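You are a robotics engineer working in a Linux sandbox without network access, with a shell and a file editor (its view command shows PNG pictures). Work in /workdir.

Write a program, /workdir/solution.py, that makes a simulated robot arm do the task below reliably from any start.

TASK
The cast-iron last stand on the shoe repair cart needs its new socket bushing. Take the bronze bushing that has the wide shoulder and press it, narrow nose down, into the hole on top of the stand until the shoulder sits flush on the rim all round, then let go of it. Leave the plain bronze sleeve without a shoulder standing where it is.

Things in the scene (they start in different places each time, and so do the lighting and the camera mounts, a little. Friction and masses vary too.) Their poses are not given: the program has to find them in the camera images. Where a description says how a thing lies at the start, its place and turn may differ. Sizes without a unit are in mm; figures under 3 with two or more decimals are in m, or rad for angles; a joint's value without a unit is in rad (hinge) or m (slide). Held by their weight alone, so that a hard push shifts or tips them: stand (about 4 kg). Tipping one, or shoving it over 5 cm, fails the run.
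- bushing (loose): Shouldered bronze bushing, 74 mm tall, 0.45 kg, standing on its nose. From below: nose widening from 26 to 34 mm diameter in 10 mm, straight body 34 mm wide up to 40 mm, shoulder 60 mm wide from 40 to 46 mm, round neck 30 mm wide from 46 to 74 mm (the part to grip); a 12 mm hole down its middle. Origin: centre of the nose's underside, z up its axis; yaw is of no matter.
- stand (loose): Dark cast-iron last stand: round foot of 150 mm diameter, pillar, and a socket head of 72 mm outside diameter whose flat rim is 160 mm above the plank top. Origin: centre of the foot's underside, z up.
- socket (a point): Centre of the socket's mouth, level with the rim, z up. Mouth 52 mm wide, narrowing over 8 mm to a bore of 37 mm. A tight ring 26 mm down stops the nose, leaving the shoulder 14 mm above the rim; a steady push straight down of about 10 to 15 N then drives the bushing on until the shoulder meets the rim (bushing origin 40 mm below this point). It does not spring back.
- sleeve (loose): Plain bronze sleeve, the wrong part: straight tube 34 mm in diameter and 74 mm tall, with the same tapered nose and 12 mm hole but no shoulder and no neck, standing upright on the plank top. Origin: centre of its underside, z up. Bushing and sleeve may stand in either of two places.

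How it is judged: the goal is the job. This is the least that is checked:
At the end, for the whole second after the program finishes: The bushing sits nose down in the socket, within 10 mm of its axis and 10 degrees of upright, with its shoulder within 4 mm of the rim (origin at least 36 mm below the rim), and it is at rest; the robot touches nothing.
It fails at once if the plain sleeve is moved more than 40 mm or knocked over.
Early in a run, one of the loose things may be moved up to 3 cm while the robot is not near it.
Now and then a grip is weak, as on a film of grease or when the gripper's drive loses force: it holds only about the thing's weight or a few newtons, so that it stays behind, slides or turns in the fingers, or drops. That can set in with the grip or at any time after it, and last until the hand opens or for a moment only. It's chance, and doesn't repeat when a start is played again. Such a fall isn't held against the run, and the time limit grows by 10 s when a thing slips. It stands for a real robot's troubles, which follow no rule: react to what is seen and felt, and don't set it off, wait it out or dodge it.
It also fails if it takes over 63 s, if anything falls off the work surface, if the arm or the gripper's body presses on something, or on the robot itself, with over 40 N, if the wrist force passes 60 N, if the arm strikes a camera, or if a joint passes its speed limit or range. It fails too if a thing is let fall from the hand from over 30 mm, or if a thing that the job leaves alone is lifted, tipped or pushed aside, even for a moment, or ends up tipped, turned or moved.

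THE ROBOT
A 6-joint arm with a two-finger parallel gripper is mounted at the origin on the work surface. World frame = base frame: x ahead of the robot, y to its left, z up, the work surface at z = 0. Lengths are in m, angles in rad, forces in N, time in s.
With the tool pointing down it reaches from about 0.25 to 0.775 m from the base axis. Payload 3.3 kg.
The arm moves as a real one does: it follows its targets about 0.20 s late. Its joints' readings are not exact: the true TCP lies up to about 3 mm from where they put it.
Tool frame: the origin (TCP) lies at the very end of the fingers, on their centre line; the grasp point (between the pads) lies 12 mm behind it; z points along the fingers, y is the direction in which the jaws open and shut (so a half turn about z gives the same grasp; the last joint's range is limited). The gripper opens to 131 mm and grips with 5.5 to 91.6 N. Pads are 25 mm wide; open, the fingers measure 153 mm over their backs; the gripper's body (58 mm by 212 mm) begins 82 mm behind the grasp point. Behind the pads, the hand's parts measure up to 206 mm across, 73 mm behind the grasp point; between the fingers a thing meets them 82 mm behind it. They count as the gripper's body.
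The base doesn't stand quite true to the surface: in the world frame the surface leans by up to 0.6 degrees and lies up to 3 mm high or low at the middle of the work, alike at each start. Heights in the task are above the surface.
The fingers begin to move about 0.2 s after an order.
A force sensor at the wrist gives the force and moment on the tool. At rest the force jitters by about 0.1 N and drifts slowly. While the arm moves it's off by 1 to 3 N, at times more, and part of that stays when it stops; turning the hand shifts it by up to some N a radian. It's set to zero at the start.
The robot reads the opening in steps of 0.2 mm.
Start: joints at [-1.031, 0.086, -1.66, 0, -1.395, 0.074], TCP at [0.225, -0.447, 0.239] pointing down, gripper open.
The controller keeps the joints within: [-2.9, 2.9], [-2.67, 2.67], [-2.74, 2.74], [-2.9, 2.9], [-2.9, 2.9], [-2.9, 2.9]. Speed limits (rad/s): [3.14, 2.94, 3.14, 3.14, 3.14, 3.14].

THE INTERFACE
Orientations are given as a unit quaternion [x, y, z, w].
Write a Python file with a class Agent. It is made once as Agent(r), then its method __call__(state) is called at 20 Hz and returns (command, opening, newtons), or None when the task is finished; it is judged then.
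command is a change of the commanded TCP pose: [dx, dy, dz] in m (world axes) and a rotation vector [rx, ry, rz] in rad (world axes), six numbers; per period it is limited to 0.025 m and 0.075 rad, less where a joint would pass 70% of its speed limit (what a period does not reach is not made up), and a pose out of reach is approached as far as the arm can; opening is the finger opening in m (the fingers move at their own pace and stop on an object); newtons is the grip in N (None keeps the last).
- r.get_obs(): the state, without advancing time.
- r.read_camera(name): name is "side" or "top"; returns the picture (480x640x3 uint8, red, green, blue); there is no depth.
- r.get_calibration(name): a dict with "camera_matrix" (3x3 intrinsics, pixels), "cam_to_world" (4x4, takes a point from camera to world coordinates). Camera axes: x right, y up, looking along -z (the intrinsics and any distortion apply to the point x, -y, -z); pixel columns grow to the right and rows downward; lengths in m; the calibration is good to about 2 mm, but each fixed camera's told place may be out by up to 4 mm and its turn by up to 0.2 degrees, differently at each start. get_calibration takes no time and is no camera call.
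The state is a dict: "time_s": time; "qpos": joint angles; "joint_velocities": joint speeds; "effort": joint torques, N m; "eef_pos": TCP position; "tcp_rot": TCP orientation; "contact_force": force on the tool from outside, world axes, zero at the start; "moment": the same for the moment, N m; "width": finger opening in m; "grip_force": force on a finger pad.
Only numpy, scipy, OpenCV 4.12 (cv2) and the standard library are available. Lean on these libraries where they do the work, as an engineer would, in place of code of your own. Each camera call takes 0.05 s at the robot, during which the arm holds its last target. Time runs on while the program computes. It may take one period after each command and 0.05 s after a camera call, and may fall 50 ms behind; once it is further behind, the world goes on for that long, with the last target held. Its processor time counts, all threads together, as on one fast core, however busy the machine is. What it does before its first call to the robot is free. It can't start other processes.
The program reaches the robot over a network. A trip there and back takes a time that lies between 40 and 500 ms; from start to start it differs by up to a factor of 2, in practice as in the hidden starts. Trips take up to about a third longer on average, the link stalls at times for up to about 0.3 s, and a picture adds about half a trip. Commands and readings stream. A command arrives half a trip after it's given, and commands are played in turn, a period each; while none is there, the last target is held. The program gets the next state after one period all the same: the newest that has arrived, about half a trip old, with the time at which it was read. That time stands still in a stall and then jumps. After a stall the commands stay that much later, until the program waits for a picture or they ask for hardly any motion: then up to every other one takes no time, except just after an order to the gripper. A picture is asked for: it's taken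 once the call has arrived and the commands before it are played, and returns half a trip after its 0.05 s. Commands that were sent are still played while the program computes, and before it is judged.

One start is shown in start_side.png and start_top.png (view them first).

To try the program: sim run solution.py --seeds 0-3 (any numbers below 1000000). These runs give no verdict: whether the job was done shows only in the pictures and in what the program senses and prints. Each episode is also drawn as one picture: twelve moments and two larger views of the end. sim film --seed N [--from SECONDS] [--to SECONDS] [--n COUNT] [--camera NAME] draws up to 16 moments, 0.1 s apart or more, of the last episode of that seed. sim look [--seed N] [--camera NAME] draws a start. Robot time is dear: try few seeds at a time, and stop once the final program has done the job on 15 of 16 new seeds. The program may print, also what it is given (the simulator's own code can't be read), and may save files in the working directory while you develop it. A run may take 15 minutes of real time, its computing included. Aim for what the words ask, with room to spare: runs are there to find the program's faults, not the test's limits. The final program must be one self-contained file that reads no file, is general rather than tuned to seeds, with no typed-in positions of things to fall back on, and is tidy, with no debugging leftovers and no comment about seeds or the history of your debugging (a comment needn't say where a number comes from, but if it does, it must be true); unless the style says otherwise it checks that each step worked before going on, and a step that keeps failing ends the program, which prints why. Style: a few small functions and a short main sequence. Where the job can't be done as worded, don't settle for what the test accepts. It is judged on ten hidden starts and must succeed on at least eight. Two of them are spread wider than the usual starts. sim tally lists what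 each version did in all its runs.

View /workdir/start_side.png

View /workdir/start_top.png

```bash
cd /workdir; ls -la; sim --help; sim run --help; sim look --help; sim film --help; nproc; python3 -c "import cv2,scipy;print(cv2.__version__)"
```

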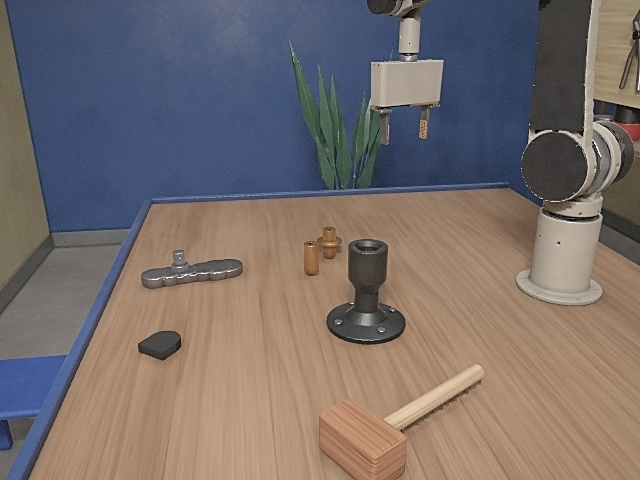

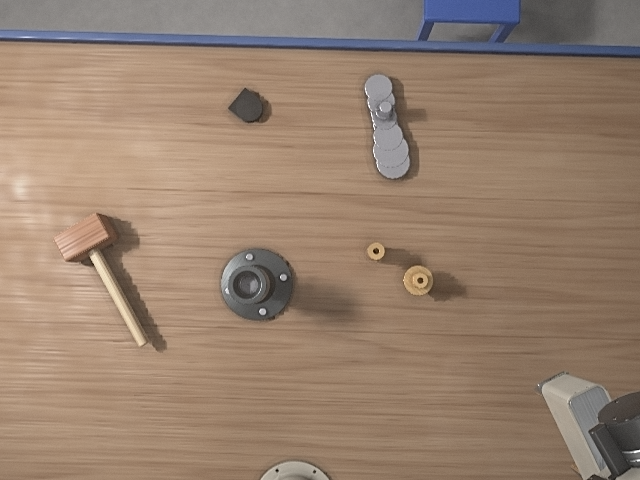

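```text
total 796
drwxr-xr-x  3 agent agent   4096 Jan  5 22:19 .
drwxr-xr-x 23 root  root    4096 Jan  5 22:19 ..
drwxr-xr-x  2 agent agent   4096 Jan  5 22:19 pics
-rw-r--r--  1 agent agent 431492 Jan  1  1970 start_side.png
-rw-r--r--  1 agent agent 366838 Jan  1  1970 start_top.png
usage: sim [-h] {run,look,film,tally} ...

positional arguments:
  {run,look,film,tally}

options:
  -h, --help            show this help message and exit
usage: sim run [-h] [--seeds SEEDS] [--film] program

positional arguments:
  program

options:
  -h, --help     show this help message and exit
  --seeds SEEDS
  --film
usage: sim look [-h] [--seed SEED] [--camera CAMERA]

options:
  -h, --help       show this help message and exit
  --seed SEED
  --camera CAMERA
usage: sim film [-h] [--seed SEED] [--from START] [--to STOP] [--n N]
                [--camera CAMERA]

options:
  -h, --help       show this help message and exit
  --seed SEED
  --from START
  --to STOP
  --n N
  --camera CAMERA
4
4.12.0
```

```bash
cd /workdir; for s in 0 1 2 3 4 5 6 7 8 9 10 11; do sim look --seed $s; done; ls pics; sim tally
```

```text
picture: /workdir/pics/look_1.png
picture: /workdir/pics/look_2.png
picture: /workdir/pics/look_3.png
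picture: /workdir/pics/look_4.png
picture: /workdir/pics/look_5.png
picture: /workdir/pics/look_6.png
picture: /workdir/pics/look_7.png
picture: /workdir/pics/look_8.png
picture: /workdir/pics/look_9.png
picture: /workdir/pics/look_10.png
picture: /workdir/pics/look_11.png
picture: /workdir/pics/look_12.png
look_1.png
look_10.png
look_11.png
look_12.png
look_2.png
look_3.png
look_4.png
look_5.png
look_6.png
look_7.png
look_8.png
look_9.png
no runs yet
```

```bash
cd /workdir; python3 -c "
import cv2,numpy as np
ims=[cv2.imread(f'pics/look_{i}.png') for i in range(1,13)]
print(ims[0].shape)
"
```

View /workdir/pics/look_2.png

```text
(480, 640, 3)
```

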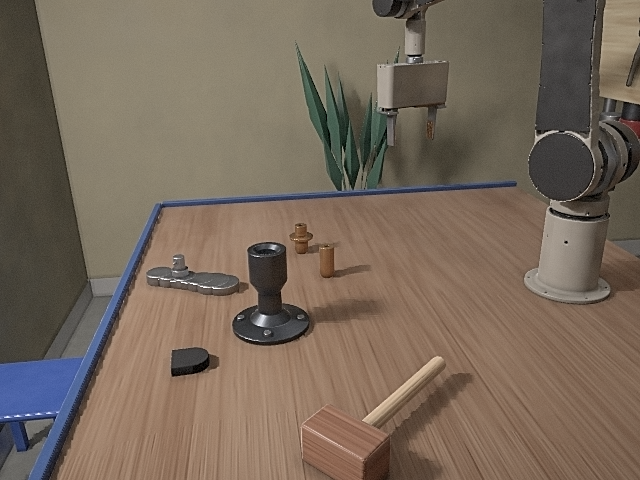

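```bash
cd /workdir; for s in 0 1 2 3 4 5 6 7 8 9 10 11; do sim look --seed $s --camera top; done >/dev/null; python3 -c "
import cv2,numpy as np
for n,o in (('s',1),('t',13)):
  ims=[cv2.imread(f'pics/look_{i}.png') for i in range(o,o+12)]
  m=np.vstack([np.hstack(ims[i:i+3]) for i in range(0,12,3)])
  cv2.imwrite(f'/tmp/m{n}.png',m)
"
```

View /tmp/ms.png

View /tmp/mt.png

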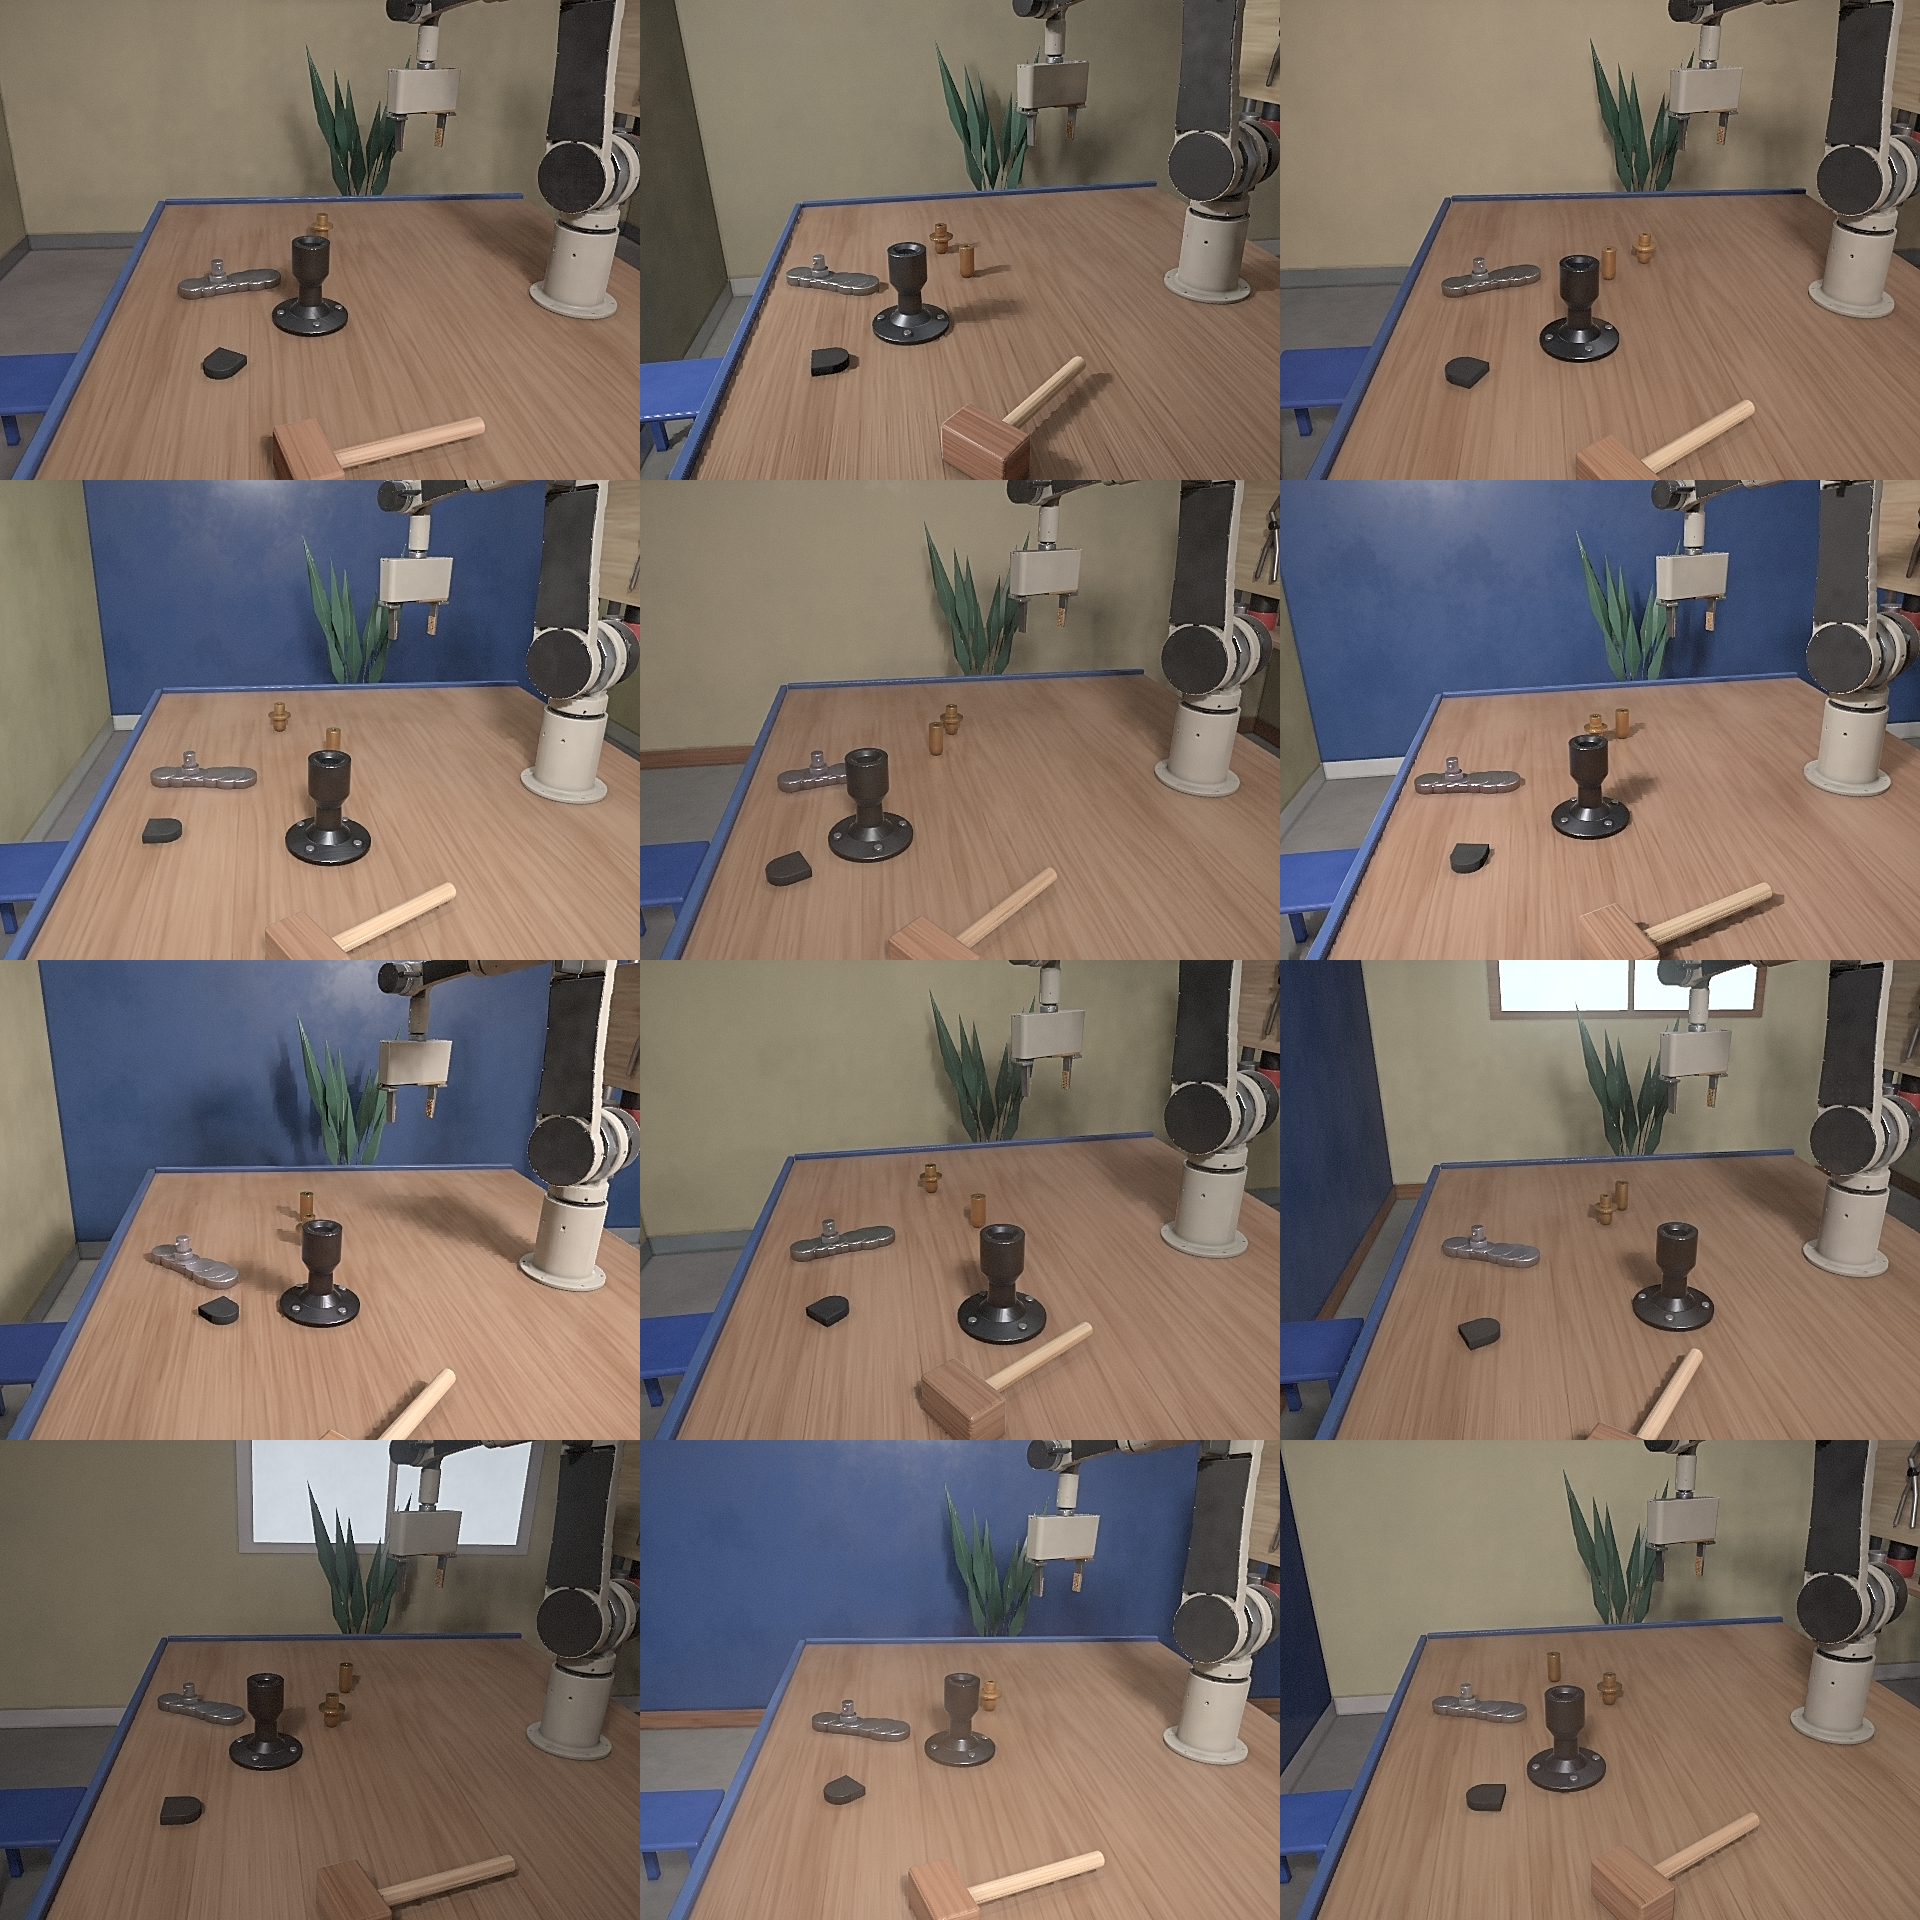

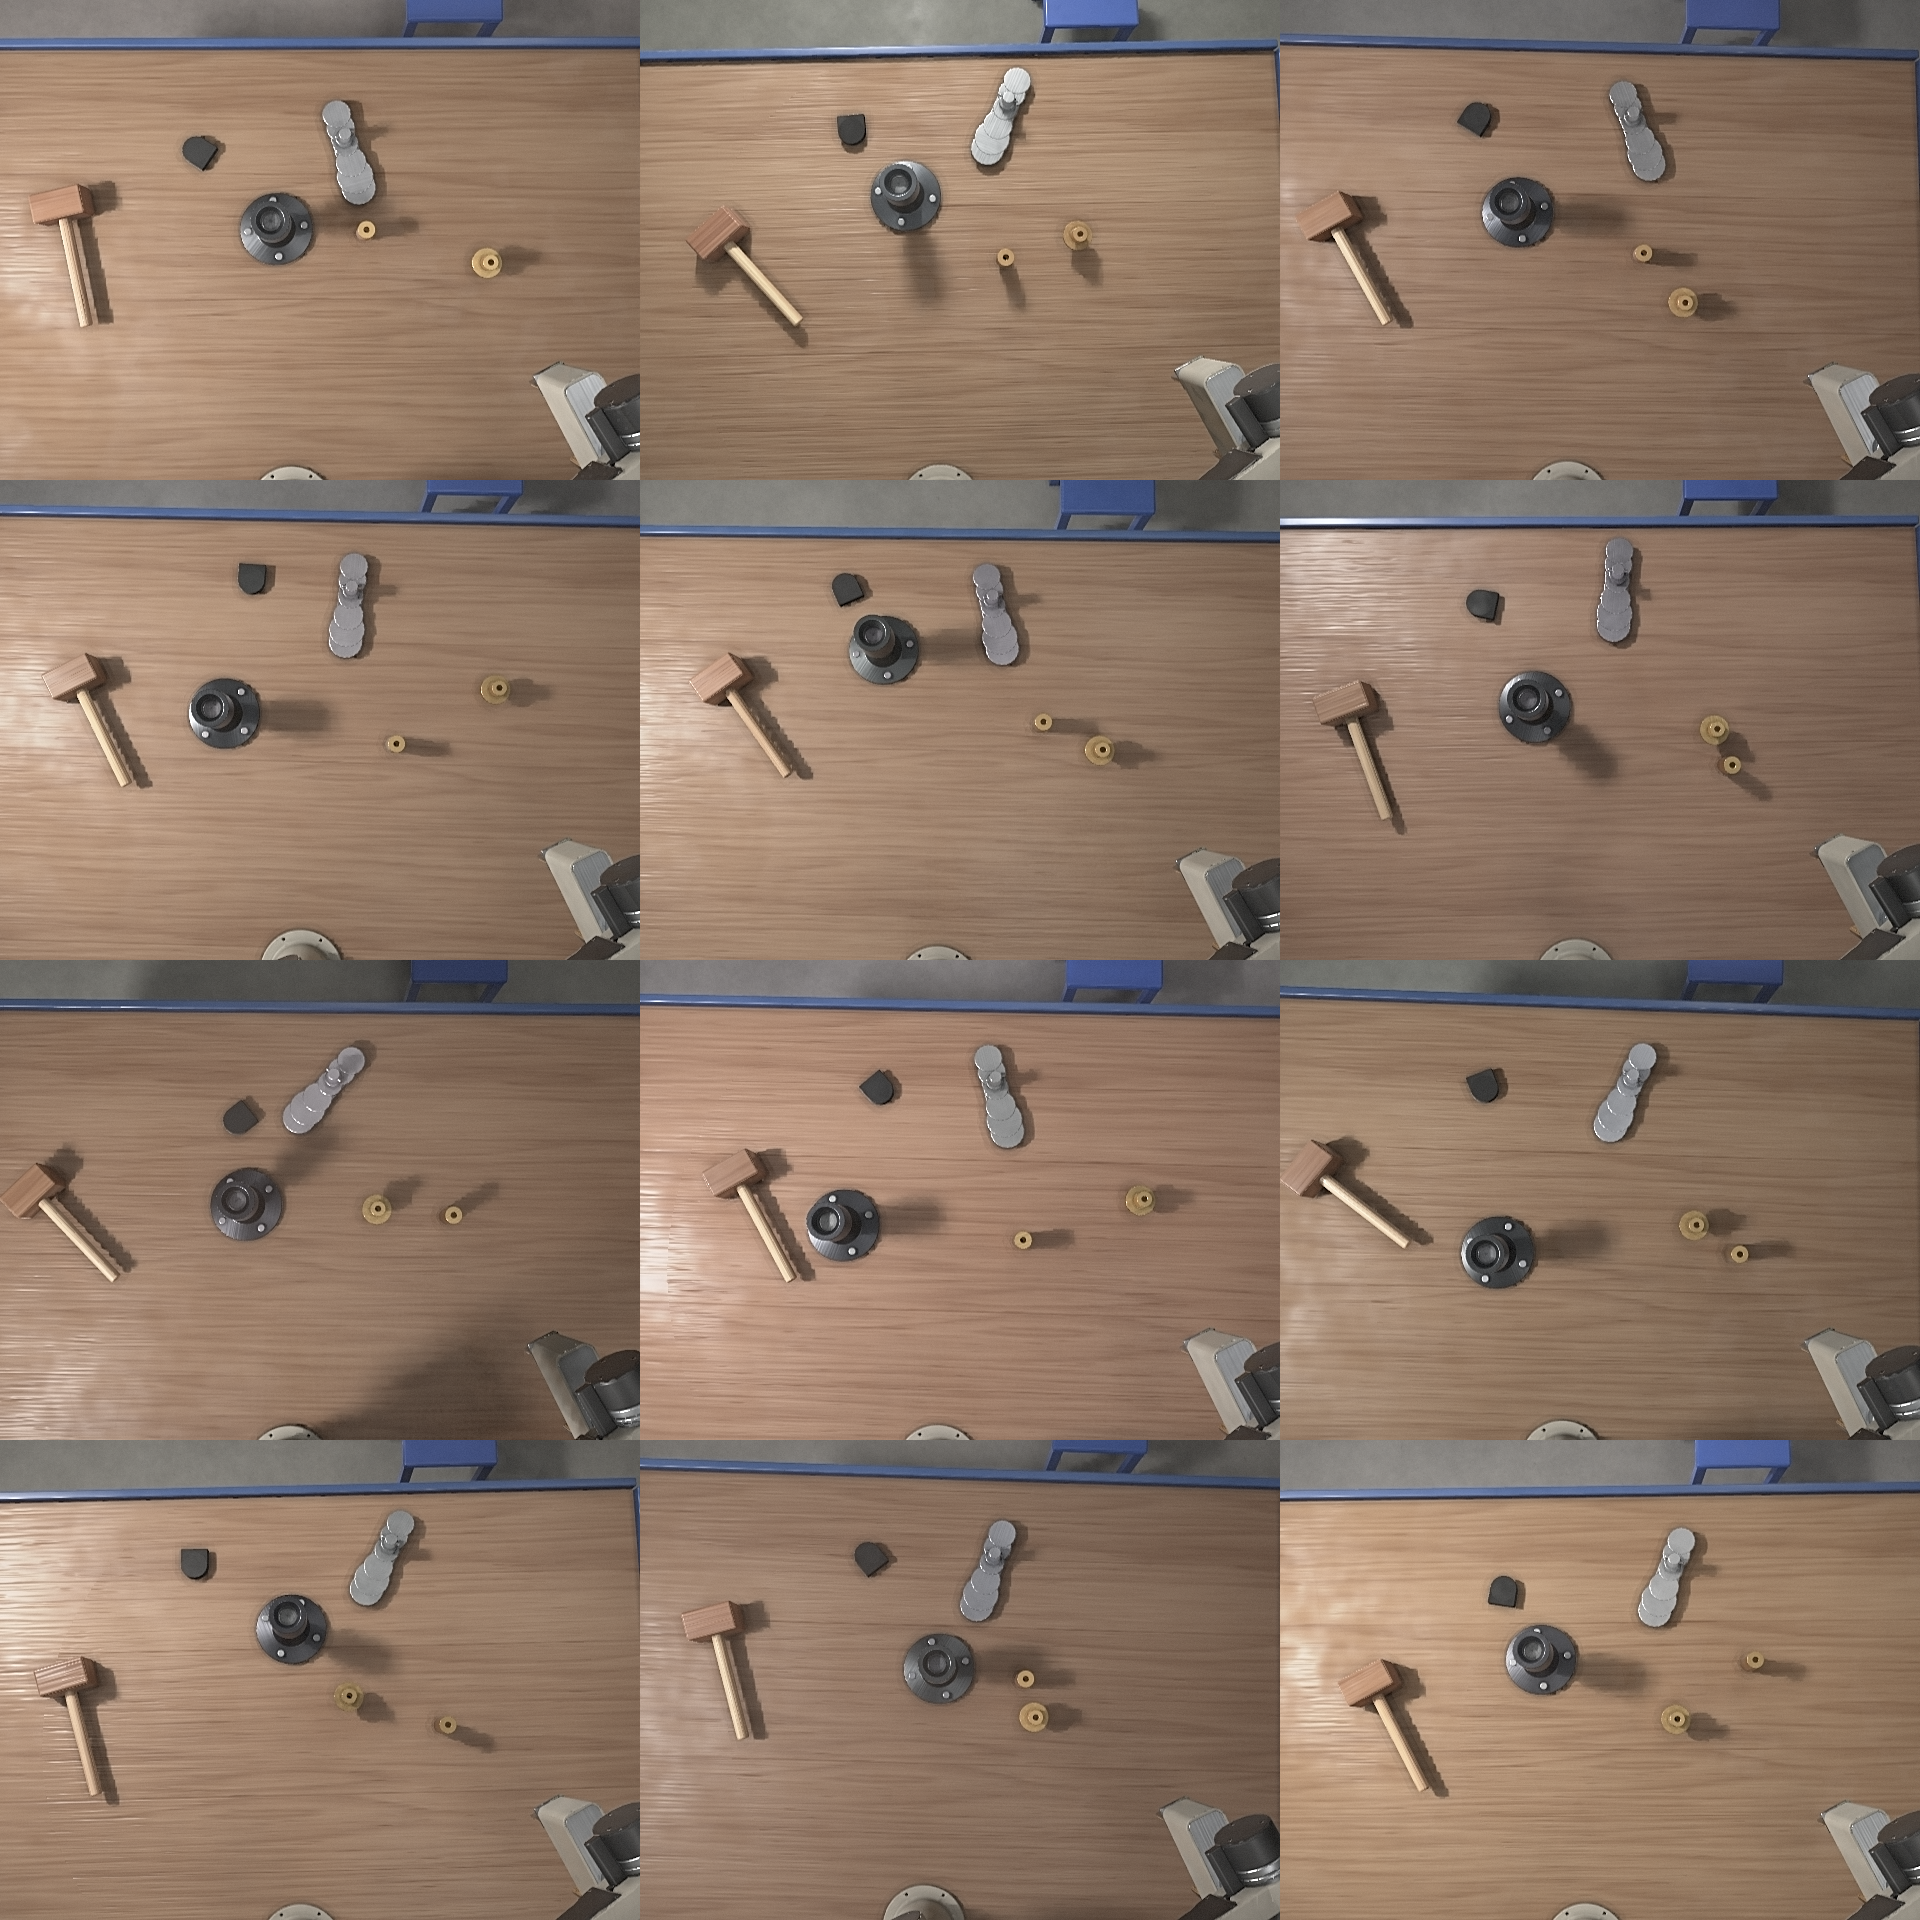

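```bash
cd /workdir; mkdir -p dev; cat > dev/probe.py <<'E'
import numpy as np, pickle, time, os
class Agent:
    def __init__(s, r):
        s.r=r
    def __call__(s, st):
        r=s.r
        d={n:r.get_calibration(n) for n in ('top','side')}
        t0=r.get_obs()['time_s']
        d['itop']=r.read_camera('top'); t1=r.get_obs()['time_s']
        d['iside']=r.read_camera('side'); t2=r.get_obs()['time_s']
        print(t0,t1,t2)
        print(st); print(d['top'],d['side'])
        pickle.dump(d,open('/workdir/dev/p_%d.pkl'%time.time_ns(),'wb'))
        return None
E
sim run dev/probe.py --seeds 0-1; ls dev
```

```text
seed 0: ran (2.09 s)
  peaks (forces smoothed over 0.04 s; joint_speed as a share of its limit): {'wrist_N': 0.02, 'joint_speed': 0.0}
  printed:
    0.0 0.2667 0.675
    {'time_s': 0.0, 'qpos': array([-1.03103424e+00,  8.64781545e-02, -1.66073210e+00,  1.20650052e-04,
           -1.39519688e+00,  7.39198596e-02]), 'joint_velocities': array([ 1.07867036e-03, -6.99242776e-04, -2.34058101e-03, -9.28955183e-04,
           -1.96852061e-03,  9.82130988e-06]), 'effort': array([ 1.67318949e-01, -2.84692289e+01,  1.90655829e+01, -9.55665900e-01,
           -2.90115936e-02,  7.52267102e-03]), 'eef_pos': array([ 0.22448549, -0.44653625,  0.23810892]), 'tcp_rot': array([ 8.51221571e-01, -5.24806315e-01, -3.34141682e-04, -2.40255137e-04]), 'contact_force': array([0., 0., 0.]), 'moment': array([-2.85252440e-05, -4.01359296e-04,  2.42786412e-04]), 'grip_force': 0.0, 'width': 0.13120199999999999}
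    {'camera_matrix': array([[604.26047243,   0.        , 324.53515103],
           [  0.        , 604.26047243, 236.16499689],
           [  0.        ,   0.        ,   1.        ]]), 'cam_to_world': array([[-0.00590667,  0.99630904, -0.08563536,  0.44282591],
           [-0.99995067, -0.00520089,  0.00846247, -0.05606195],
           [ 0.00798585,  0.08568112,  0.99629061,  1.25034041],
           [ 0.        ,  0.        ,  0.        ,  1.        ]])} {'camera_matrix': array([[557.59890455,   0.        , 314.59924001],
           [  0.        , 557.59890455, 243.38889458],
           [  0.        ,   0.        ,   1.        ]]), 'cam_to_world': array([[-0.99400944, -0.01877707,  0.1076692 ,  0.66745958],
           [ 0.10730346, -0.35483367,  0.92875133,  1.00073666],
           [ 0.02076543,  0.93474087,  0.35472287,  0.52048733],
           [ 0.        ,  0.        ,  0.        ,  1.        ]])}
seed 1: ran (1.81 s)
  peaks (forces smoothed over 0.04 s; joint_speed as a share of its limit): {'wrist_N': 0.02, 'joint_speed': 0.0}
  printed:
    0.0 0.175 0.4417
    {'time_s': 0.0, 'qpos': array([-1.03099697e+00,  8.65123120e-02, -1.66078408e+00,  8.35503953e-05,
           -1.39518635e+00,  7.40184446e-02]), 'joint_velocities': array([-4.61239229e-04,  3.86286088e-04, -2.01214484e-03, -9.48449095e-05,
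            2.31656710e-03,  1.95283358e-03]), 'effort': array([ 1.71374810e-01, -2.84937547e+01,  1.90748397e+01, -9.52888328e-01,
           -8.34382719e-03,  1.74584219e-02]), 'eef_pos': array([ 0.22448103, -0.44651742,  0.23806958]), 'tcp_rot': array([ 8.51207172e-01, -5.24829639e-01, -3.76125149e-04, -2.41426203e-04]), 'contact_force': array([0., 0., 0.]), 'moment': array([0.00465198, 0.00310114, 0.00175292]), 'grip_force': 0.0, 'width': 0.13120199999999999}
    {'camera_matrix': array([[604.26047243,   0.        , 324.53515103],
           [  0.        , 604.26047243, 236.16499689],
           [  0.        ,   0.        ,   1.        ]]), 'cam_to_world': array([[-0.02016992,  0.99526659, -0.0950662 ,  0.42788159],
           [-0.99978684, -0.01965891,  0.00630889, -0.04611417],
           [ 0.00441013,  0.09517318,  0.99545096,  1.27298932],
           [ 0.        ,  0.        ,  0.        ,  1.        ]])} {'camera_matrix': array([[557.59890455,   0.        , 314.59924001],
           [  0.        , 557.59890455, 243.38889458],
           [  0.        ,   0.        ,   1.        ]]), 'cam_to_world': array([[-0.9918465 , -0.06315439,  0.11068897,  0.6670255 ],
           [ 0.12606948, -0.35928546,  0.92467315,  1.01535474],
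           [-0.01862823,  0.93108833,  0.36431787,  0.53458332],
           [ 0.        ,  0.        ,  0.        ,  1.        ]])}
2 run
p_1799187871395751411.pkl
p_1799187871486158675.pkl
probe.py
```

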